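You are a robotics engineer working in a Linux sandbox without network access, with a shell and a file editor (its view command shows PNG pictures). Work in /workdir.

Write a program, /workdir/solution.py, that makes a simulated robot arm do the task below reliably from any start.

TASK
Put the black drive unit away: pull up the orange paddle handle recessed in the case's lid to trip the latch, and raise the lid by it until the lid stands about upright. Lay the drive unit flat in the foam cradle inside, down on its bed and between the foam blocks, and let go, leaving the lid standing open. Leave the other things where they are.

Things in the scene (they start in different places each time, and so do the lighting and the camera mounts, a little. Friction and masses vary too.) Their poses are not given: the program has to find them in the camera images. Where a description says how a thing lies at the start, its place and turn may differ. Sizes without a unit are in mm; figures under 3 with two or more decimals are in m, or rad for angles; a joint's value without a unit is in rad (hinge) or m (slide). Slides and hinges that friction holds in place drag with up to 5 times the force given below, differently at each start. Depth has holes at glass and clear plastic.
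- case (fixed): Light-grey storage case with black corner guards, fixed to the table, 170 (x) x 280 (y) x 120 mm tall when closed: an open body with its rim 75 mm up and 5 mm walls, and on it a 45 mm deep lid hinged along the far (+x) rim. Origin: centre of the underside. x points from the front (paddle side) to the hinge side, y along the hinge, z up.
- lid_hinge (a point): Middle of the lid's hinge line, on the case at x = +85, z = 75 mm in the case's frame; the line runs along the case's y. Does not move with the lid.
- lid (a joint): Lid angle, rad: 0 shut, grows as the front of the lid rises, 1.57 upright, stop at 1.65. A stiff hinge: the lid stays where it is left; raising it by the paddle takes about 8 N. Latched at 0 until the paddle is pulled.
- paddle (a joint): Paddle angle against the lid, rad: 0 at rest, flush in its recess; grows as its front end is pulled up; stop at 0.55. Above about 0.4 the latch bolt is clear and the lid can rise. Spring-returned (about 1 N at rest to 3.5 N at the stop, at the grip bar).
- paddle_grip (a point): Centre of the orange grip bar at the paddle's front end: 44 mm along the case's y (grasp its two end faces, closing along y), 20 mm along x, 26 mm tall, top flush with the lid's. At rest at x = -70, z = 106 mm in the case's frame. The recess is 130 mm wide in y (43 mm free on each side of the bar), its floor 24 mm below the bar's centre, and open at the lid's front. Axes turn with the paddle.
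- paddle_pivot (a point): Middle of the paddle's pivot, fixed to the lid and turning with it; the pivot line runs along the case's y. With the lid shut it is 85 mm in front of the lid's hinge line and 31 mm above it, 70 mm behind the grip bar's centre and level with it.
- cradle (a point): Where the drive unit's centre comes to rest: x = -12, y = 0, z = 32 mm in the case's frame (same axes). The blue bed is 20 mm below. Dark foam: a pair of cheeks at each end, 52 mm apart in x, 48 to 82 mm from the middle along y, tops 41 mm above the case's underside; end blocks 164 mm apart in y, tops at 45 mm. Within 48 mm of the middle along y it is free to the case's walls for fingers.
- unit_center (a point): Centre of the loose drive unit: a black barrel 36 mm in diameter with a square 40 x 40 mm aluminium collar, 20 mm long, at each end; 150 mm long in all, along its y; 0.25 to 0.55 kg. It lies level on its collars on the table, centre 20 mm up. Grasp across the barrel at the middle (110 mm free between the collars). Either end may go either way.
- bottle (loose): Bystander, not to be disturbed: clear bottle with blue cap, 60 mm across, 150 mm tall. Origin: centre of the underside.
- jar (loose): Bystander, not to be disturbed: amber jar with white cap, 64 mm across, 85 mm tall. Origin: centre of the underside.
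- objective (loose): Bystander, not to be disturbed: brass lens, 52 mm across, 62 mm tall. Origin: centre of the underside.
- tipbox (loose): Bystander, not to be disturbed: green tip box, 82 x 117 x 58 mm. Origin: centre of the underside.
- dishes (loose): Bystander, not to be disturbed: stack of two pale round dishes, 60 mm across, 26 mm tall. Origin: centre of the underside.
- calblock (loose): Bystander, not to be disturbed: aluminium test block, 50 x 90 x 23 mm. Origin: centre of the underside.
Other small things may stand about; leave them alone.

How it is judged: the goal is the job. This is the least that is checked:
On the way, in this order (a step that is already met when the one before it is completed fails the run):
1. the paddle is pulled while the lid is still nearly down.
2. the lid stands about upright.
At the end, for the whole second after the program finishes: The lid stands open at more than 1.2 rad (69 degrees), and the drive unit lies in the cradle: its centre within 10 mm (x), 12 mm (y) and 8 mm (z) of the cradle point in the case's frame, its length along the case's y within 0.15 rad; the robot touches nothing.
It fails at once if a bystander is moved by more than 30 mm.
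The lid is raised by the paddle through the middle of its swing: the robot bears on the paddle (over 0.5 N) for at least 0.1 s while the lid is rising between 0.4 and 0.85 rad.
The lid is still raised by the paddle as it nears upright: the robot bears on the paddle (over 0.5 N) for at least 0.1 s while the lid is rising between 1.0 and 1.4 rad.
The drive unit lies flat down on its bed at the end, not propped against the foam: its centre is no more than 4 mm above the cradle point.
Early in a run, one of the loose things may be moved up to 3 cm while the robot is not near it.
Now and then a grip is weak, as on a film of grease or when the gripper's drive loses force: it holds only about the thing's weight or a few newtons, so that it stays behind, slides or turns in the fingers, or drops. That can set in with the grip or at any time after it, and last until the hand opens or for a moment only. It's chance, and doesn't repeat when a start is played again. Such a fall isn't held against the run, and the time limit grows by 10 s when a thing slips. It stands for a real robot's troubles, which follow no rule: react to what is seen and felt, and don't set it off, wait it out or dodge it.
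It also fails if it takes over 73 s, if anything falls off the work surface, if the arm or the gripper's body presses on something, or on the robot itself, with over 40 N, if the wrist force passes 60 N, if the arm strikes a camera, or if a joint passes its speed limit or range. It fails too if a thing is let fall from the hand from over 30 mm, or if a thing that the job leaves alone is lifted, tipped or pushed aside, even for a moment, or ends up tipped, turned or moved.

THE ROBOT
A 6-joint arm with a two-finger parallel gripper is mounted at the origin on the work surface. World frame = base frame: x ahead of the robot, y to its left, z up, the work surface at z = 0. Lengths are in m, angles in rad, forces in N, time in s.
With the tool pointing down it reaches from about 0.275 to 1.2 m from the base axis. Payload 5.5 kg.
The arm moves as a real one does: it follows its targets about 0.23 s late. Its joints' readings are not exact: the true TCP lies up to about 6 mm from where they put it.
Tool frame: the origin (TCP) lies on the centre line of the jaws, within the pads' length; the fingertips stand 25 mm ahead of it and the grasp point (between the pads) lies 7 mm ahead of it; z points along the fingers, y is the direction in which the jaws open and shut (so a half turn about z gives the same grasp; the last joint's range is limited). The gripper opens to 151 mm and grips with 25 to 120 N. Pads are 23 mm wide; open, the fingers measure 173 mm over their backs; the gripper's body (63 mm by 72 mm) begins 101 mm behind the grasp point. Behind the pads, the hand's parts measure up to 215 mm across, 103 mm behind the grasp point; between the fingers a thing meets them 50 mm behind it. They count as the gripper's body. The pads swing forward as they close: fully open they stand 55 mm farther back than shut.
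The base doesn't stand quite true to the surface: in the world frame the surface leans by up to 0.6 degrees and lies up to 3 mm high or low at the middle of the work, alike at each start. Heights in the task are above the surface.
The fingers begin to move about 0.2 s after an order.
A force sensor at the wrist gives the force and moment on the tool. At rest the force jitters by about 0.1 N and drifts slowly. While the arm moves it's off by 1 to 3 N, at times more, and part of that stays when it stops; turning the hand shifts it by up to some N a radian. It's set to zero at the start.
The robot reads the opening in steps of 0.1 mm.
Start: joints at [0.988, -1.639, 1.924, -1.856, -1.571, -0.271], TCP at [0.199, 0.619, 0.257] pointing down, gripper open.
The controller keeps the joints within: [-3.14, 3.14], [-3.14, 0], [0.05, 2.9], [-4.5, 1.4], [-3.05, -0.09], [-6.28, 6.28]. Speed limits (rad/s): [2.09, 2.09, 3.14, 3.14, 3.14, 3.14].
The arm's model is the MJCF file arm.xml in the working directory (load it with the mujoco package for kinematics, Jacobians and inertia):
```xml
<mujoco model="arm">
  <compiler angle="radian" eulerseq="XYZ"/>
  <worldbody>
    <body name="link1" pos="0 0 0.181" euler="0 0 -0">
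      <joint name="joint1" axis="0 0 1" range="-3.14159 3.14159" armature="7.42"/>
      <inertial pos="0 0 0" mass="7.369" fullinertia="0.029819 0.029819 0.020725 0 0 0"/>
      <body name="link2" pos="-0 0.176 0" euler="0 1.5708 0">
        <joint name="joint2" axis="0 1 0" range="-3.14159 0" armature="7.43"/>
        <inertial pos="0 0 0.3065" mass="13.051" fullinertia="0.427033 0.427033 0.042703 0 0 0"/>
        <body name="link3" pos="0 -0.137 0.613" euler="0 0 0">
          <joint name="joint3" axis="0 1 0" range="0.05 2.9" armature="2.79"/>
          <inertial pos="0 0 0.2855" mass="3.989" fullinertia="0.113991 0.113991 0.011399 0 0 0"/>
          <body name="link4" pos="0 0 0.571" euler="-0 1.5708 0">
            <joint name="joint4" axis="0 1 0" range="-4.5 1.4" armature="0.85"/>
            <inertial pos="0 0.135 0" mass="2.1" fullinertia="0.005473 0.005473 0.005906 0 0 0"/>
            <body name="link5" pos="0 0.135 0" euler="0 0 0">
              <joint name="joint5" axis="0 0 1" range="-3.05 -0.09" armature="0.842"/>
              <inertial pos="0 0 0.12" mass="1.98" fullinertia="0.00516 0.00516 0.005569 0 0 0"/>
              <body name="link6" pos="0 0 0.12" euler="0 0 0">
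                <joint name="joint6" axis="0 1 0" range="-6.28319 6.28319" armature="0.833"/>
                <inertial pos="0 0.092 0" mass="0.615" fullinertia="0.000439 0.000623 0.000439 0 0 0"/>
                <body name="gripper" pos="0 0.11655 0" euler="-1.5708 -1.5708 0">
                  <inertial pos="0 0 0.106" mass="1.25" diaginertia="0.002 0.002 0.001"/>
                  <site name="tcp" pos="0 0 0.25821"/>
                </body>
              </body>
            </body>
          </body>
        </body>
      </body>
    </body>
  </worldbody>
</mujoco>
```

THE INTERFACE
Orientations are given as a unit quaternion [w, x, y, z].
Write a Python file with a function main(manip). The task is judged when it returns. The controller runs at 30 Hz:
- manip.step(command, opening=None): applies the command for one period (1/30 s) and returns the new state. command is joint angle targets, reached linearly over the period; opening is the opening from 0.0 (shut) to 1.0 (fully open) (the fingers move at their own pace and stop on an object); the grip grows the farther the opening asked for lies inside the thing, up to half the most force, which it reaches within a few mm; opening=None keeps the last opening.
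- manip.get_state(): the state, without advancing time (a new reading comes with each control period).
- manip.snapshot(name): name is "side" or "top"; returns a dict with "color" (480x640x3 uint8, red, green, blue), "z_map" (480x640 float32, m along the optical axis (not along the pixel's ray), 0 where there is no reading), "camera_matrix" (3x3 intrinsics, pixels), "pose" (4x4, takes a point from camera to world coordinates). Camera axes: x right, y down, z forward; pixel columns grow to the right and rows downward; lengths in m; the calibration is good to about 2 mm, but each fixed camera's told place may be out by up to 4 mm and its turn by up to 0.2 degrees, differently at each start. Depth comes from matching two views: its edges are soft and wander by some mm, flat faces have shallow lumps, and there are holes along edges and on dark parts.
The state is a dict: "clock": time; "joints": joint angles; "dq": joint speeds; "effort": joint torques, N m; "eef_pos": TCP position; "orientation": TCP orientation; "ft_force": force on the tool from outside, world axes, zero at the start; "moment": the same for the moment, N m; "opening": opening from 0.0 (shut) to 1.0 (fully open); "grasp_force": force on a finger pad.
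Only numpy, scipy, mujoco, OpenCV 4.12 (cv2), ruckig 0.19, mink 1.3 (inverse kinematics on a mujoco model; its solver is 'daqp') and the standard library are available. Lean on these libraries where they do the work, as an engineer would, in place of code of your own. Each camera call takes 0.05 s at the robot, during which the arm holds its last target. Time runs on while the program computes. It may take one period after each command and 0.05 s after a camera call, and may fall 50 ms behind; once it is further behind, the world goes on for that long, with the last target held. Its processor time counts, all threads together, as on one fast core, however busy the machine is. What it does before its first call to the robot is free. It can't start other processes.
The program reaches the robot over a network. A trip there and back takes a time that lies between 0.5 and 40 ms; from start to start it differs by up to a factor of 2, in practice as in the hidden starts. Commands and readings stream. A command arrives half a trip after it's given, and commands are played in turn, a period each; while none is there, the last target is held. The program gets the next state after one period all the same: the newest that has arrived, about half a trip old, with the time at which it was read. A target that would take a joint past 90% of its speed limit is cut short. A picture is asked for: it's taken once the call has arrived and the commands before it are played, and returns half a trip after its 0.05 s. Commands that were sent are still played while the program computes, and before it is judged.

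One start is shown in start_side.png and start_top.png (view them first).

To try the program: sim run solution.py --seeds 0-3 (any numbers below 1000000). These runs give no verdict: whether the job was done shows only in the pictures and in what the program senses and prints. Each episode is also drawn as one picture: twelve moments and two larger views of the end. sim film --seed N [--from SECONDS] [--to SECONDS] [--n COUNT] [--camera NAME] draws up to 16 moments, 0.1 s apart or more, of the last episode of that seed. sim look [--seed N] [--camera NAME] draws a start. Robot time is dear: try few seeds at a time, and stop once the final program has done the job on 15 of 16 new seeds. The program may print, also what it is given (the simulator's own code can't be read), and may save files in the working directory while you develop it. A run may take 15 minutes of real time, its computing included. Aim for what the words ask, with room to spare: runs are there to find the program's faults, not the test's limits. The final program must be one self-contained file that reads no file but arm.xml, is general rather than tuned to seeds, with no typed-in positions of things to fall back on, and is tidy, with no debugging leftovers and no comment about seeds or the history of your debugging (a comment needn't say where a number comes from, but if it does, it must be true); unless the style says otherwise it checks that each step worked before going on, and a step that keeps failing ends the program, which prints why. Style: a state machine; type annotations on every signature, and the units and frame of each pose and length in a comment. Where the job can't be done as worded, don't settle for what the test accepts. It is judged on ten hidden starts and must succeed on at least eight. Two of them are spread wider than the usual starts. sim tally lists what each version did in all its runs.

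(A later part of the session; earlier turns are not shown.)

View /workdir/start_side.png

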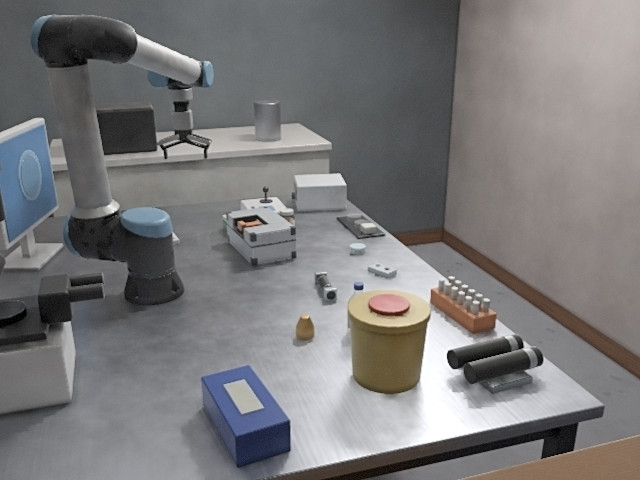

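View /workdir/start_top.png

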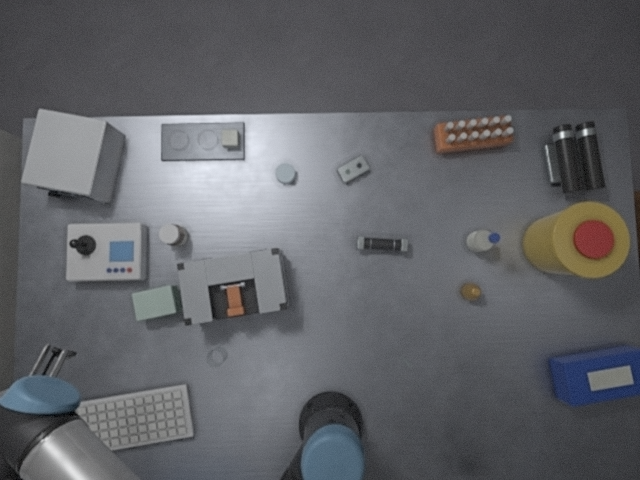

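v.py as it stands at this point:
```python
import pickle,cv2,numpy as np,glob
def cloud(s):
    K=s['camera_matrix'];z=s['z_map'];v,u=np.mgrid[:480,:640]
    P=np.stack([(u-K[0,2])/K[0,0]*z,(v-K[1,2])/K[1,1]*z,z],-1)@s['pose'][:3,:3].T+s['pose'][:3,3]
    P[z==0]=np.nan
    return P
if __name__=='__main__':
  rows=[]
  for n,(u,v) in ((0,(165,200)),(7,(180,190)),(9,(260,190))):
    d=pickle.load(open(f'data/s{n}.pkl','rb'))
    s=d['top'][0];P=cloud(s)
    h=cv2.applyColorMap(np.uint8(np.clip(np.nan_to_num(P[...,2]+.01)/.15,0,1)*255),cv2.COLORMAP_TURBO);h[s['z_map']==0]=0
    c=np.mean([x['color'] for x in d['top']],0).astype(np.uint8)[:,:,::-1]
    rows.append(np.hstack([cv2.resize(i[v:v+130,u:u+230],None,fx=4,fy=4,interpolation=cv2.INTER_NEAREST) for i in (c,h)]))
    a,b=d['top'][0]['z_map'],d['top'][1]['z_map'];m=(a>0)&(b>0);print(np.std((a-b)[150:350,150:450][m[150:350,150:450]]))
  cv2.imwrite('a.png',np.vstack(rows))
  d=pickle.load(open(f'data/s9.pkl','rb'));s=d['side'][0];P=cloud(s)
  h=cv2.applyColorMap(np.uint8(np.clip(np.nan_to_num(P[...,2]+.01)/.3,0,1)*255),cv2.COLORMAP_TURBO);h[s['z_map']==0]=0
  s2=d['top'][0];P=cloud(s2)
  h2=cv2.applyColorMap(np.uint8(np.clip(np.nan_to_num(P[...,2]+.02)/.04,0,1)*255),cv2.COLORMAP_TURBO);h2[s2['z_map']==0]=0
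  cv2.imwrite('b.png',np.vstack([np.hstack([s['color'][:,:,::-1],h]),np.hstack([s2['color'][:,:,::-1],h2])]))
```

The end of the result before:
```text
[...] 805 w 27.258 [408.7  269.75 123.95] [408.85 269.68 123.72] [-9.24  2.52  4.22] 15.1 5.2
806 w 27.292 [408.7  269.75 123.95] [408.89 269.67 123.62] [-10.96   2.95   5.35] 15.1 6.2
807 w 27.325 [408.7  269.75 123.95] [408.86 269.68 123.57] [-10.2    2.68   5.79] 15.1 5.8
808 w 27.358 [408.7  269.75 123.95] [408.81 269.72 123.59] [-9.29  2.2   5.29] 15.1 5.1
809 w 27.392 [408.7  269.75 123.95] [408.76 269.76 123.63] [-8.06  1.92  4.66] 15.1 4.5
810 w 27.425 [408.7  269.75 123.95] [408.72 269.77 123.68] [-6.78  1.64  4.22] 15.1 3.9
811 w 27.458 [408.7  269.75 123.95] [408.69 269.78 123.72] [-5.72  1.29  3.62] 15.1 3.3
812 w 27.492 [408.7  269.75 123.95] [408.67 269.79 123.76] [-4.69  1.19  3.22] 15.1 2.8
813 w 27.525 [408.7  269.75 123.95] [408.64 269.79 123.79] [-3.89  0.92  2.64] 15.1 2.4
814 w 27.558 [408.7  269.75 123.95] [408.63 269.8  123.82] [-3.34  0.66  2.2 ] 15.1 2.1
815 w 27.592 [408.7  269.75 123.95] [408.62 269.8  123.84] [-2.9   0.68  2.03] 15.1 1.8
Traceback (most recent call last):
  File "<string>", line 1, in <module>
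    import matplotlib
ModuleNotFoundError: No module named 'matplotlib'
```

```bash
cd /workdir; cat > solution.py <<'E'
"""Open the case by its paddle and lay the drive unit in the cradle.

A state machine; the states are the methods of Job. The top camera finds the case and the
unit. Three touches on the paddle's grip bar then measure how far the arm's idea of the
world lies from the camera's, and that offset is applied to everything the camera sees.

Units are m, rad, N and s throughout. Frames:
  world  the base frame, as the camera reports it
  arm    the base frame, as the joint readings report it (world + the touched offset)
  case   origin under the case's centre, x toward the hinge, y along it, z up
A hand pose is [x, y, z, yaw, pitch] in the arm frame: the place of the shut fingertips, the
heading of the hand's x axis (the jaws close across it), and its turn about the closing
axis (0 points down, positive swings the fingers toward -x).
"""
from __future__ import annotations

from collections import Counter
from dataclasses import dataclass
from typing import Any, Callable, Optional, Sequence

import cv2
import mink
import mujoco
import numpy as np
from ruckig import InputParameter, Ruckig, Synchronization, Trajectory
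from scipy import ndimage, optimize
from scipy.spatial.transform import Rotation

Array = np.ndarray
DT = 1 / 30  # s, control period
UP = np.array([0.0, 0.0, 1.0])

# Hand: lengths in m, tool frame.
MAX_OPENING = 0.151
TIP_AHEAD = 0.025  # shut fingertips ahead of the TCP
FINGER_LINK = 0.080  # radius on which the pads swing
PAD_HALF_WIDTH = 0.0115
SQUEEZE = 0.010  # how far inside a thing the opening is asked for

# Case: lengths in m, case frame, lid shut.
CASE_HALF = np.array([0.085, 0.140])
CASE_HEIGHT = 0.120
HINGE = np.array([0.085, 0.0, 0.075])
HINGE_TO_PIVOT = np.array([-0.085, 0.0, 0.031])
PIVOT_TO_BAR = np.array([-0.070, 0.0, 0.0])
BAR_HALF = np.array([0.010, 0.022, 0.013])
CRADLE = np.array([-0.012, 0.0, 0.032])
GUARD_SIZE = 0.017  # side of a black corner guard, seen from above
PADDLE_PULLED = 0.50  # rad, between the latch's release and the stop
LID_UPRIGHT = 1.57  # rad
LID_OPEN_ENOUGH = 1.45  # rad, leaves the hand room over the cradle

# Drive unit: lengths in m, in its own frame.
UNIT_HALF_LENGTH = 0.075
BARREL_HALF_LENGTH = 0.055
BARREL_RADIUS = 0.018
COLLAR_HALF = 0.020

# Grasps: lengths in m. A depth is how far the fingertips reach past the thing's centre.
BAR_OPENING, BAR_DEPTH = 0.072, 0.016
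UNIT_OPENING, UNIT_DEPTH = 0.060, 0.014
HAND_FOLLOW = 0.5  # share of the grip bar's turn that the hand makes with it

TRAVEL_HEIGHT = 0.29  # m, arm frame: fingertips pass over the open lid
MAP_CELL = 0.003  # m, cell of the plan-view maps
MAP_ORIGIN = np.array([0.15, -0.66])  # m, world: corner of the plan-view maps
MAP_SHAPE = (280, 440)  # cells along world x and y
MAX_TRIES = 4  # failures of one state that end the program


class StepFailed(Exception):
    """A state's check failed; `resume` is the state to go on with (None: give up)."""

    def __init__(self, reason: str, resume: Optional[State] = None) -> None:
        super().__init__(reason)
        self.resume = resume


State = Callable[[], Optional["State"]]


# ---------------------------------------------------------------- geometry

def turn(yaw: float = 0.0, pitch: float = 0.0) -> Array:
    """Rotation matrix: `yaw` about z, then `pitch` about the new y (rad)."""
    return Rotation.from_euler("ZY", [yaw, pitch]).as_matrix()


def nearest_half_turn(yaw: float, wanted: float) -> float:
    """The yaw (rad), give or take half turns, that is closest to `wanted`."""
    return wanted + (yaw - wanted + np.pi / 2) % np.pi - np.pi / 2


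def bar_centre(lid: float, paddle: float) -> Array:
    """Centre of the grip bar (m, case frame) at these joint angles (rad)."""
    return HINGE + turn(pitch=lid) @ HINGE_TO_PIVOT + turn(pitch=lid + paddle) @ PIVOT_TO_BAR


def tip_setback(opening: float) -> float:
    """How far (m) the fingertips stand behind their shut place at this opening (m)."""
    return FINGER_LINK - float(np.sqrt(FINGER_LINK ** 2 - (opening / 2) ** 2))


def hand_pose(point: Array, yaw: float, pitch: float = 0.0, beyond: float = 0.0) -> Array:
    """Hand pose with the shut fingertips `beyond` (m) past `point` (m, arm frame)."""
    return np.r_[point - beyond * turn(yaw, pitch)[:, 2], yaw, pitch]


def shifted(pose: Array, shift: Array) -> Array:
    """The hand pose moved by `shift` (m, arm frame)."""
    return pose + np.r_[shift, 0.0, 0.0]


@dataclass
class Frame:
    """Pose of a thing in the world frame."""

    origin: Array  # m
    axes: Array  # rotation matrix, own frame to world

    @property
    def yaw(self) -> float:
        """Heading of the x axis (rad)."""
        return float(np.arctan2(self.axes[1, 0], self.axes[0, 0]))

    @property
    def pitch(self) -> float:
        """Dip of the x axis (rad)."""
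        return float(-np.arcsin(self.axes[2, 0]))

    def to_world(self, points: Array) -> Array:
        return points @ self.axes.T + self.origin

    def to_local(self, points: Array) -> Array:
        return (points - self.origin) @ self.axes


# ---------------------------------------------------------------- vision

class View:
    """The top camera's picture, averaged over a few shots, as points in the world frame."""

    def __init__(self, shots: Sequence[dict]) -> None:
        self.intrinsics = shots[0]["camera_matrix"]
        self.camera = Frame(shots[0]["pose"][:3, 3], shots[0]["pose"][:3, :3])
        self.color = np.mean([s["color"] for s in shots], axis=0, dtype=np.float32)
        self.grey = self.color.mean(axis=2)
        depths = np.array([s["z_map"] for s in shots])
        readings = (depths > 0).sum(axis=0)
        depth = np.where(readings > 0, depths.sum(axis=0) / np.maximum(readings, 1), np.nan)
        rows, cols = np.indices(depth.shape)
        rays = np.dstack([cols, rows, np.ones_like(rows)]) @ np.linalg.inv(self.intrinsics).T
        self.points = self.camera.to_world(rays * depth[..., None])  # m, NaN in holes
        self.table = self._fit_table()  # z = table @ [x, y, 1]
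        self.height = self.points[..., 2] - self.table_z(self.points)  # m above the table

    def _fit_table(self) -> Array:
        points = self.points[::4, ::4].reshape(-1, 3)
        points = points[(np.abs(points[:, 2]) < 0.02) & (np.abs(points[:, 1]) < 0.6)]
        for band in (0.010, 0.005, 0.004):
            design = np.c_[points[:, :2], np.ones(len(points))]
            plane = np.linalg.lstsq(design, points[:, 2], rcond=None)[0]
            points = points[np.abs(design @ plane - points[:, 2]) < band]
        return plane

    def table_z(self, points: Array) -> Array:
        """World z (m) of the table under world points (m)."""
        return points[..., :2] @ self.table[:2] + self.table[2]

    def on_table(self, x: float, y: float, yaw: float) -> Frame:
        """Frame of a thing standing on the table at world x, y (m) and yaw (rad)."""
        lean = Rotation.from_rotvec([self.table[1], -self.table[0], 0.0]).as_matrix()
        return Frame(np.array([x, y, self.table_z(np.array([x, y]))]), lean @ turn(yaw))

    def brightness(self, points: Array) -> Array:
        """Grey level where world points (m, N x 3) appear."""
        pixels = self.camera.to_local(points) @ self.intrinsics.T
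        rows_cols = (pixels[:, 1::-1] / pixels[:, 2:]).T
        return ndimage.map_coordinates(self.grey, rows_cols, order=1, mode="nearest")

    def plan_view(self, values: Array) -> Array:
        """Map over the table of the largest per-pixel value in each cell (0 where unseen)."""
        seen = np.isfinite(self.height) & (values > 0)
        cells = np.round((self.points[seen][:, :2] - MAP_ORIGIN) / MAP_CELL).astype(int)
        inside = ((cells >= 0) & (cells < MAP_SHAPE)).all(axis=1)
        grid = np.zeros(MAP_SHAPE, np.float32)
        np.maximum.at(grid, tuple(cells[inside].T), values[seen][inside])
        return cv2.morphologyEx(grid, cv2.MORPH_CLOSE, np.ones((3, 3), np.uint8))


def fit_edges(view: View, frame: Frame, edges: Sequence[tuple]) -> tuple[Frame, float]:
    """Slide and yaw `frame` onto dark-to-light edges; also gives their contrast (grey levels).

    An edge is (start, end, direction of its light side), in m in `frame`.
    """
    spots = np.concatenate([np.linspace(start, end, 8) for start, end, _ in edges])
    across = np.repeat([light for _, _, light in edges], 8, axis=0)
    reach = np.array([0.001, 0.002, 0.003])[:, None, None] * across
    light, dark = (spots + reach).reshape(-1, 3), (spots - reach).reshape(-1, 3)

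    def nudged(step: Array) -> Frame:  # step: x and y in mm, yaw in 0.01 rad
        return Frame(frame.to_world(np.r_[step[:2] / 1000, 0.0]), frame.axes @ turn(step[2] / 100))

    def cost(step: Array) -> float:
        trial = nudged(step)
        return float(np.mean(view.brightness(trial.to_world(dark))
                             - view.brightness(trial.to_world(light))))

    simplex = np.vstack([np.zeros(3), 2 * np.eye(3)]) - 0.5
    best = optimize.minimize(cost, np.zeros(3), method="Nelder-Mead", bounds=[(-8, 8)] * 3,
                             options={"initial_simplex": simplex, "xatol": 0.05, "fatol": 0.05})
    return nudged(best.x), -float(best.fun)


def find_case(view: View) -> Optional[Frame]:
    """The shut case: a plateau of its height and size with an orange paddle toward one side."""
    red, green, blue = np.moveaxis(view.color, 2, 0)
    orange = (red > 1.25 * green) & (red > 1.5 * blue)
    plateau = np.abs(view.height - CASE_HEIGHT) < 0.016
    labels, _ = ndimage.label(ndimage.binary_opening(plateau, np.ones((3, 3))))
    for label in np.flatnonzero(np.bincount(labels.ravel())[1:] > 2000) + 1:
        outline = view.points[labels == label][:, :2].astype(np.float32)
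        centre, sides, degrees = cv2.minAreaRect(outline)
        if np.abs(np.sort(sides) - 2 * CASE_HALF).max() > 0.025:
            continue
        yaw = np.radians(degrees) + (np.pi / 2 if sides[0] > sides[1] else 0.0)
        paddle = view.on_table(*centre, yaw).to_local(view.points[orange & plateau])
        paddle = paddle[(np.abs(paddle[:, :2]) < [CASE_HALF[0], 0.04]).all(axis=1)]
        if len(paddle) < 30:
            continue
        rough = view.on_table(*centre, yaw + (np.pi if paddle[:, 0].mean() > 0 else 0.0))
        (x, y), z, run = CASE_HALF - GUARD_SIZE, CASE_HEIGHT, 0.012
        guard_edges = []
        for sx in (-1, 1):
            for sy in (-1, 1):
                corner = np.array([sx * x, sy * y, z])
                guard_edges += [(corner, corner + [0, sy * run, 0], (-sx, 0, 0)),
                                (corner, corner + [sx * run, 0, 0], (0, -sy, 0))]
        return fit_edges(view, rough, guard_edges)[0]
    return None


def find_lid_angle(view: View, case: Frame) -> Optional[float]:
    """The lid angle (rad) whose top and front faces explain most of the points by the recess."""
    points = case.to_local(view.points[view.height > 0.095]) - HINGE
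    points = points[(np.abs(np.abs(points[:, 1]) - 0.10) < 0.025) & (np.abs(points[:, 0]) < 0.2)]
    length, depth = 2 * CASE_HALF[0], CASE_HEIGHT - HINGE[2]
    angles = np.arange(0.0, 1.7, 0.005)
    x = np.outer(np.cos(angles), points[:, 0]) - np.outer(np.sin(angles), points[:, 2])
    z = np.outer(np.sin(angles), points[:, 0]) + np.outer(np.cos(angles), points[:, 2])
    off_top = np.hypot(z - depth, x - np.clip(x, -length, 0.0))
    off_front = np.hypot(x + length, z - np.clip(z, 0.0, depth))
    support = np.exp(-(np.minimum(off_top, off_front) / 0.004) ** 2).sum(axis=1)
    return float(angles[support.argmax()]) if support.max() > 100 else None


def find_unit(view: View, candidates: Array) -> Optional[Frame]:
    """The unit (x along its length) among the pixels of the mask `candidates`."""
    evidence = view.plan_view(candidates.astype(np.float32))
    offsets = MAP_CELL * np.stack(np.mgrid[-32:33, -32:33], axis=-1)
    half = np.array([UNIT_HALF_LENGTH, BARREL_RADIUS])
    best_score, centre, yaw = 0.0, np.zeros(2), 0.0
    for angle in np.arange(0.0, np.pi, np.pi / 30):
        local = np.abs(offsets @ turn(angle)[:2, :2])
        body = (local < half).all(axis=-1)
        surround = (local < half + 0.016).all(axis=-1) & ~(local < half + 0.004).all(axis=-1)
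        score = cv2.filter2D(evidence, -1, body / body.sum() - surround / surround.sum())
        if score.max() > best_score:
            cell = np.array(np.unravel_index(score.argmax(), MAP_SHAPE))
            best_score, centre, yaw = score.max(), MAP_ORIGIN + MAP_CELL * cell, angle
    if best_score < 0.5:
        return None

    points = Frame(np.r_[centre, 0.0], turn(yaw)).to_local(view.points[candidates])
    ridge = points[(np.abs(points[:, :2]) < [0.065, 0.008]).all(axis=1)]
    if len(ridge) < 40:
        return None
    slope, top = np.polyfit(ridge[:, 0], ridge[:, 2], 1)
    rough = Frame(np.r_[centre, top - BARREL_RADIUS], turn(yaw, -np.arctan(slope)))
    end, side, edges = BARREL_HALF_LENGTH, BARREL_RADIUS, []
    for s in (-1, 1):
        edges += [((s * end, -0.011, side), (s * end, 0.011, side), (s, 0, 0)),
                  ((-end, s * side, 0), (-end / 2, s * side, 0), (0, s, 0)),
                  ((end, s * side, 0), (end / 2, s * side, 0), (0, s, 0))]
    unit, contrast = fit_edges(view, rough, edges)
    return unit if contrast > 5 else rough


# ---------------------------------------------------------------- arm

class Arm:
    """Cartesian moves, guarded moves and the gripper."""

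    def __init__(self, manip: Any) -> None:
        self.manip = manip
        self.kinematics = mink.Configuration(mujoco.MjModel.from_xml_path("arm.xml"))
        self.task = mink.FrameTask("tcp", "site", position_cost=1.0, orientation_cost=0.5)
        self.state = manip.get_state()
        self.kinematics.update(self.state["joints"])
        heading = Rotation.from_quat(np.roll(self.state["orientation"], -1)).as_matrix()[:, 0]
        self.pose = np.r_[self.tip, np.arctan2(heading[1], heading[0]), 0.0]  # commanded
        self.asked_opening = self.opening  # m
        self.watch: Optional[Callable[[], None]] = None  # a check made every period

    @property
    def tip(self) -> Array:
        """Measured place of the shut fingertips (m, arm frame)."""
        tool = Rotation.from_quat(np.roll(self.state["orientation"], -1))
        return self.state["eef_pos"] + tool.apply(TIP_AHEAD * UP)

    @property
    def opening(self) -> float:
        """Measured gap between the pads (m)."""
        return self.state["opening"] * MAX_OPENING

    @property
    def force(self) -> Array:
        """Force on the tool (N, arm frame)."""
        return np.array(self.state["ft_force"])

    def step(self, pose: Array) -> None:
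        """Command a hand pose for one period."""
        tool = turn(*pose[3:]) @ np.diag([1.0, -1.0, -1.0])
        self.task.set_target(mink.SE3.from_rotation_and_translation(
            mink.SO3.from_matrix(tool), pose[:3] - TIP_AHEAD * tool[:, 2]))
        for _ in range(2):
            velocity = mink.solve_ik(self.kinematics, [self.task], DT, "daqp", damping=1e-8)
            self.kinematics.integrate_inplace(velocity, DT)
        self.pose = pose.copy()
        self.state = self.manip.step(self.kinematics.q, self.asked_opening / MAX_OPENING)
        if self.watch:
            self.watch()

    def hold(self, duration: float) -> Array:
        """Stand still for `duration` (s); gives the force (N, arm frame) toward its end."""
        forces = []
        for _ in range(round(duration / DT)):
            self.step(self.pose)
            forces.append(self.force)
        return np.mean(forces[-3:], axis=0)

    def move(self, goal: Array, speed: float = 0.55) -> None:
        """Straight move to a hand pose at up to `speed` (m/s). The arm arrives a little later."""
        for pose in profile(self.pose, goal, np.array([speed] * 3 + [1.5, 1.2]),
                            np.array([1.5] * 3 + [4.0, 3.0])):
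            self.step(pose)

    def rise_to(self, z: float) -> None:
        """Move straight up until the shut fingertips are at `z` (m, arm frame) or higher."""
        self.move(shifted(self.pose, max(z - self.pose[2], 0.0) * UP))

    def touch(self, direction: Array, reach: float, speed: float,
              threshold: float = 3.0) -> Optional[Array]:
        """Creep along `direction` (arm frame) at `speed` (m/s) for up to `reach` (m).

        On meeting `threshold` (N) it backs off and gives the fingertips' place at the contact.
        """
        start, tare = self.pose, self.hold(0.4)
        for travel in np.arange(0.0, reach + 0.25 * speed, speed * DT):
            self.step(shifted(start, travel * direction))
            if (tare - self.force) @ direction > threshold:
                contact = self.tip
                self.step(np.r_[contact - 0.002 * direction, start[3:]])
                return contact
        return None

    def set_opening(self, opening: float) -> None:
        """Ask for an opening (m) and wait until the fingers have reached it or stopped."""
        self.asked_opening = opening
        self.hold(0.3)
        for _ in range(round(1.5 / DT)):
            before = self.opening
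            self.hold(2 * DT)
            if abs(self.opening - before) < 0.0003:
                return

    def holds(self, width: float) -> bool:
        """Whether the fingers are held apart by something about `width` (m) wide."""
        return abs(self.opening - width) < 0.005


def profile(start: Array, goal: Array, speed: Array, acceleration: Array) -> list[Array]:
    """A jerk-limited straight path from rest to rest, one point per control period."""
    request, path = InputParameter(len(start)), Trajectory(len(start))
    request.current_position, request.target_position = start, goal
    request.max_velocity, request.max_acceleration = speed, acceleration
    request.max_jerk = 10 * acceleration
    request.synchronization = Synchronization.Phase
    Ruckig(len(start)).calculate(request, path)
    times = np.minimum(np.arange(DT, path.duration + DT, DT), path.duration)
    return [np.array(path.at_time(t)[0]) for t in times]


# ---------------------------------------------------------------- the job

class Job:
    """The states. Each returns the next one (None when done) or raises StepFailed."""

    case: Frame
    unit: Frame
    view: View  # the latest picture

    def __init__(self, manip: Any) -> None:
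        self.arm = Arm(manip)
        self.lookout = np.r_[self.arm.pose[:2], TRAVEL_HEIGHT, 0.0, 0.0]  # out of the picture
        self.offset = np.zeros(3)  # m, arm frame minus world frame
        self.lid = 0.0  # rad, as last seen
        self.backdrop: Optional[Array] = None  # m, per-pixel heights without the unit

    def run(self) -> None:
        state: Optional[State] = self.locate_case
        failures: Counter = Counter()
        while state is not None:
            name = state.__name__
            print(f"{self.arm.state['clock']:5.1f} s  {name}")
            try:
                state = state()
            except StepFailed as failure:
                self.arm.watch = None
                failures[name] += 1
                print(f"         {name} failed: {failure}")
                if failure.resume is None or failures[name] >= MAX_TRIES:
                    print(f"Giving up in {name}: {failure}")
                    return
                state = failure.resume
        print("Done: the unit lies in the cradle and the lid stands open.")

    # -- helpers

    def from_case(self, point: Array) -> Array:
        """A point of the case frame in the arm frame (m)."""
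        return self.case.to_world(point) + self.offset

    def look(self) -> None:
        self.view = View([self.arm.manip.snapshot("top") for _ in range(3)])

    def bar_grasp(self, lid: float, paddle: float) -> Array:
        """Hand pose that holds the grip bar at these joint angles (rad)."""
        return hand_pose(self.from_case(bar_centre(lid, paddle)), self.case.yaw,
                         HAND_FOLLOW * (lid + paddle), BAR_DEPTH + tip_setback(2 * BAR_HALF[1]))

    def touch_bar(self, direction: Array, expected: Array, speed: float) -> None:
        """Touch the bar and correct the offset along `direction` by the miss of `expected`."""
        contact = self.arm.touch(direction, 0.030, speed)
        if contact is None:
            self.arm.rise_to(TRAVEL_HEIGHT)
            raise StepFailed("the fingers did not meet the grip bar", self.relocate_case)
        self.offset += ((contact - expected) @ direction) * direction

    # -- opening the case

    def locate_case(self) -> State:
        self.look()
        case = find_case(self.view)
        if case is None:
            raise StepFailed("no shut case in the picture", self.locate_case)
        self.case, self.offset = case, np.zeros(3)
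        return self.feel_bar

    def relocate_case(self) -> State:
        self.arm.move(self.lookout)
        self.arm.hold(0.3)
        return self.locate_case

    def feel_bar(self) -> State:
        """Touch the bar's top, front and one end, and finish with the fingers around it."""
        arm, yaw, bar = self.arm, self.case.yaw, bar_centre(0.0, 0.0)
        ahead, left, up = self.case.axes.T
        gap = 0.013  # m, start of a touch: more than camera and arm are off together

        def near_bar(x: float, y: float, z: float) -> Array:  # m from its centre, case axes
            return hand_pose(self.from_case(bar + [x, y, z]), yaw)

        arm.asked_opening = 0.020
        top = BAR_HALF[2] - tip_setback(arm.asked_opening)
        arm.move(np.r_[near_bar(0, 0, 0)[:2], arm.pose[2], yaw, 0.0])
        arm.move(near_bar(0, 0, top + gap))
        self.touch_bar(-up, near_bar(0, 0, top)[:3], 0.008)

        front = -BAR_HALF[0] - PAD_HALF_WIDTH
        arm.move(near_bar(front - gap, 0, top + 0.008))
        arm.move(near_bar(front - gap, 0, -0.004))
        self.touch_bar(ahead, near_bar(front, 0, 0)[:3], 0.014)

        arm.move(near_bar(front - 0.004, 0, -0.004))
        arm.set_opening(BAR_OPENING)
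        arm.move(self.bar_grasp(0.0, 0.0), speed=0.1)
        self.touch_bar(left, near_bar(0, arm.opening / 2 - BAR_HALF[1], 0)[:3], 0.014)
        print(f"         arm minus camera: {np.round(1000 * self.offset, 1)} mm")
        return self.grip_bar

    def reach_bar(self) -> State:
        """Come back to the bar wherever the lid was left."""
        grasp = self.bar_grasp(self.lid, 0.0)
        near = hand_pose(grasp[:3], *grasp[3:], beyond=-0.045)
        self.arm.asked_opening = BAR_OPENING
        self.arm.move(np.r_[near[:2], TRAVEL_HEIGHT, near[3:]])
        self.arm.move(near)
        self.arm.move(grasp, speed=0.06)
        return self.grip_bar

    def grip_bar(self) -> State:
        self.arm.move(self.bar_grasp(self.lid, 0.0), speed=0.1)
        self.arm.hold(0.2)
        self.arm.set_opening(2 * BAR_HALF[1] - SQUEEZE)
        if not self.arm.holds(2 * BAR_HALF[1]):
            raise StepFailed("the fingers did not close on the grip bar", self.release_bar)
        return self.raise_lid

    def raise_lid(self) -> State:
        """Pull the paddle, then swing the lid, yielding to forces across the arc.

        The hand turns only part of the way with the bar, which twists between the pads for
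        the rest: the arm cannot reach the whole 2.1 rad.
        """
        arm, hinge, along = self.arm, self.from_case(HINGE), self.case.axes[:, 1]
        pull = profile(np.zeros(1), np.array([PADDLE_PULLED]), np.array([0.45]), np.array([1.5]))
        swing = profile(np.array([self.lid]), np.array([LID_UPRIGHT]),
                        np.array([0.30]), np.array([0.6]))
        angles = [(self.lid, p[0]) for p in pull] + [(s[0], PADDLE_PULLED) for s in swing]
        tare, given = arm.hold(0.1), np.zeros(3)  # N and m, arm frame
        for lid, paddle in angles + angles[-1:] * 10:
            force = arm.force - tare
            if not arm.holds(2 * BAR_HALF[1]):
                raise StepFailed("the grip bar slipped from the fingers", self.release_bar)
            if np.linalg.norm(force) > 45:
                raise StepFailed("the lid resists too hard", self.release_bar)
            centre = hinge if lid > self.lid else self.from_case(
                HINGE + turn(pitch=lid) @ HINGE_TO_PIVOT)
            held = arm.tip + (BAR_DEPTH + tip_setback(arm.opening)) * turn(*arm.pose[3:])[:, 2]
            tangent = np.cross(along, held - centre)
            tangent /= np.linalg.norm(tangent)
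            across = force - (force @ tangent) * tangent
            given += 1.2e-4 * across * DT  # 0.12 mm/s per N
            arm.step(shifted(self.bar_grasp(lid, paddle), given + 1.2e-5 * across))
        print("given", given)
        return self.release_bar

    def release_bar(self) -> State:
        arm = self.arm
        arm.step(np.r_[arm.tip, arm.pose[3:]])
        arm.set_opening(BAR_OPENING)
        arm.move(hand_pose(arm.pose[:3], *arm.pose[3:], beyond=-0.05))
        return self.survey

    # -- stowing the unit

    def survey(self) -> Optional[State]:
        """Clear the camera's view, see how lid and unit stand, and choose what is left to do."""
        self.arm.rise_to(TRAVEL_HEIGHT)
        self.arm.move(self.lookout, speed=0.7)
        self.arm.hold(0.1)
        self.look()
        view = self.view
        lid = find_lid_angle(view, self.case)
        if lid is None:
            raise StepFailed("the lid cannot be made out", self.survey)
        self.lid = lid
        print(f"         lid at {lid:.2f} rad")
        if lid < LID_OPEN_ENOUGH:
            return self.reach_bar

        if self.backdrop is None:
            footprint = (np.abs(self.case.to_local(view.points)[..., :2]) < CASE_HALF + 0.008)
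            unit = find_unit(view, (np.abs(view.height - 0.037) < 0.013) & ~footprint.all(axis=-1))
        else:
            unit = find_unit(view, view.height > self.backdrop + 0.012)
        if unit is None:
            raise StepFailed("the drive unit cannot be found", self.survey)
        self.unit = unit
        if self.backdrop is None:
            own = np.abs(unit.to_local(view.points)) < [UNIT_HALF_LENGTH + 0.01, 0.03, 0.04]
            self.backdrop = np.where(own.all(axis=-1), 0.0, np.nan_to_num(view.height))

        miss = self.case.to_local(unit.origin) - CRADLE
        askew = np.arccos(min(abs(unit.axes[:, 0] @ self.case.axes[:, 1]), 1.0))
        print(f"         unit {np.round(1000 * miss, 1)} mm and {askew:.2f} rad from its place")
        if (np.abs(miss) < [0.009, 0.010, 0.005]).all() and askew < 0.12:
            return None
        return self.grip_unit

    def grip_unit(self) -> State:
        arm, unit = self.arm, self.unit
        yaw = nearest_half_turn(unit.yaw, self.case.yaw + np.pi / 2)
        pitch = unit.pitch * np.cos(yaw - unit.yaw) if abs(unit.pitch) > 0.08 else 0.0
        grasp = hand_pose(unit.origin + self.offset, yaw, pitch,
                          UNIT_DEPTH + tip_setback(2 * BARREL_RADIUS))
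        near = hand_pose(grasp[:3], yaw, pitch, beyond=-0.04)
        arm.asked_opening = UNIT_OPENING
        arm.move(np.r_[near[:2], TRAVEL_HEIGHT, near[3:]], speed=0.7)
        arm.move(near)
        arm.move(grasp, speed=0.06)
        self.empty_force = arm.hold(0.4)
        arm.set_opening(2 * BARREL_RADIUS - SQUEEZE)
        if not arm.holds(2 * BARREL_RADIUS):
            raise StepFailed("the fingers did not close on the barrel", self.release_unit)
        return self.carry_unit

    def carry_unit(self) -> State:
        arm = self.arm
        arm.rise_to(0.15)
        arm.hold(0.5)
        goal = self.unit_pose(CRADLE + [0, 0, 0.045])
        arm.move(np.r_[goal[:2], arm.pose[2], goal[3:]], speed=0.3)
        arm.move(goal)
        return self.seat_unit

    def unit_pose(self, centre: Array) -> Array:
        return hand_pose(self.from_case(centre), self.case.yaw + np.pi / 2, 0.0,
                         UNIT_DEPTH + tip_setback(2 * BARREL_RADIUS))

    def seat_unit(self) -> State:
        contact = self.arm.touch(-UP, 0.055, 0.011, 5.0)
        print("seat", contact - self.unit_pose(CRADLE)[:3])
        self.arm.step(np.r_[contact, self.arm.pose[3:]])
        return self.release_unit

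    def release_unit(self) -> State:
        self.arm.set_opening(UNIT_OPENING)
        return self.survey


def main(manip: Any) -> None:
    Job(manip).run()
E
cat > dev.py <<'E'
import pickle,glob,sys,types,json,os,traceback,numpy as np
sol=types.ModuleType('sol');sys.modules['sol']=sol
exec(compile(open('/workdir/solution.py').read(),'solution.py','exec'),sol.__dict__)
class W:
    def __init__(s,m): s.m=m;s.L=[];s.S=[];s.tag='';s.job=None
    def get_state(s): return s.m.get_state()
    def step(s,q,o=None):
        if HOOK: q,o=HOOK(s,q,o)
        r=s.m.step(q,o);f=sys._getframe()
        while f.f_back and f.f_back.f_code.co_name!='run': f=f.f_back
        s.tag=f.f_code.co_name
        s.L.append((s.tag,s.job.arm.pose.copy(),o,r));return r
    def snapshot(s,n):
        r=s.m.snapshot(n);s.S.append(r);return r
HOOK=None
if os.path.exists('/workdir/over.py'): exec(open('/workdir/over.py').read())
def main(m):
    w=W(m);j=w.job=sol.Job(w)
    try: j.run()
    except Exception: print(traceback.format_exc())
    n=len(glob.glob('/workdir/data/r*.pkl'));print('log',n)
    pickle.dump(dict(L=w.L,S=w.S,case=(j.case.origin,j.case.axes),off=j.offset),open(f'/workdir/data/r{n}.pkl','wb'))
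E
cat > t1.py <<'E'
import pickle,time,numpy as np,solution as S
np.set_printoptions(precision=4,suppress=True)
for n in range(12):
    d=pickle.load(open(f'data/s{n}.pkl','rb'));t=time.time()
    v=S.View(d['top']);t1=time.time();c=S.find_case(v);t2=time.time()
    fp=(np.abs(c.to_local(v.points)[...,:2])<S.CASE_HALF+.008).all(-1)
    u=S.find_unit(v,(abs(v.height-.037)<.013)&~fp);t3=time.time()
    print(n,c.origin,round(c.yaw,3),S.find_lid_angle(v,c),u.origin,round(u.origin[2]-v.table_z(u.origin),4),round(u.yaw,3),round(u.pitch,3),np.array([t1-t,t2-t1,t3-t2,time.time()-t3]))
E
python t1.py
```

```text
0 [ 0.5005  0.2414 -0.0013] -0.292 0.0 [ 0.4913 -0.111   0.018 ] 0.019 0.846 0.012 [0.0414 0.012  0.1534 0.023 ]
1 [ 0.5846 -0.1551 -0.0006] 0.27 0.0 [0.5969 0.2154 0.0194] 0.0194 -0.068 -0.016 [0.0205 0.0115 0.1551 0.0137]
2 [ 0.5724 -0.1836  0.0024] 0.051 0.0 [0.5742 0.1798 0.0198] 0.0189 2.327 0.003 [0.0224 0.0116 0.1465 0.0127]
3 [ 0.5082  0.1946 -0.0014] -0.246 0.0 [ 0.6204 -0.1191  0.0174] 0.0185 0.019 0.007 [0.0144 0.0114 0.1521 0.0182]
4 [ 0.4687  0.2712 -0.0034] -0.256 0.0 [ 0.5644 -0.1029  0.0153] 0.0182 2.512 0.004 [0.0193 0.0112 0.1577 0.014 ]
5 [ 0.4929 -0.2282  0.0044] -0.132 0.0 [0.5164 0.2495 0.0223] 0.0188 2.601 -0.005 [0.0151 0.0111 0.1495 0.0158]
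6 [0.4556 0.2295 0.003 ] -0.073 0.0 [ 0.4936 -0.0626  0.0231] 0.0186 1.929 0.032 [0.0199 0.0113 0.147  0.0135]
7 [0.4774 0.1882 0.0013] 0.17 0.0 [ 0.5878 -0.0508  0.0201] 0.0188 2.376 0.018 [0.0145 0.0112 0.148  0.0141]
8 [ 0.5626 -0.2377 -0.0013] -0.163 0.005 [0.5233 0.2649 0.017 ] 0.0197 2.961 0.019 [0.0149 0.0113 0.1494 0.015 ]
9 [ 0.4288 -0.2514  0.0021] 0.164 0.0 [0.6065 0.0481 0.0198] 0.0191 1.434 -0.021 [0.0176 0.0117 0.152  0.0145]
10 [ 0.5285  0.1269 -0.0033] -0.215 0.0 [ 0.5821 -0.2216  0.0158] 0.0194 2.879 -0.005 [0.0169 0.0117 0.1493 0.0153]
11 [ 0.4843  0.2566 -0.0004] -0.282 0.0 [ 0.3802 -0.2063  0.0204] 0.0186 -0.059 0.012 [0.0207 0.0113 0.1502 0.0133]
```

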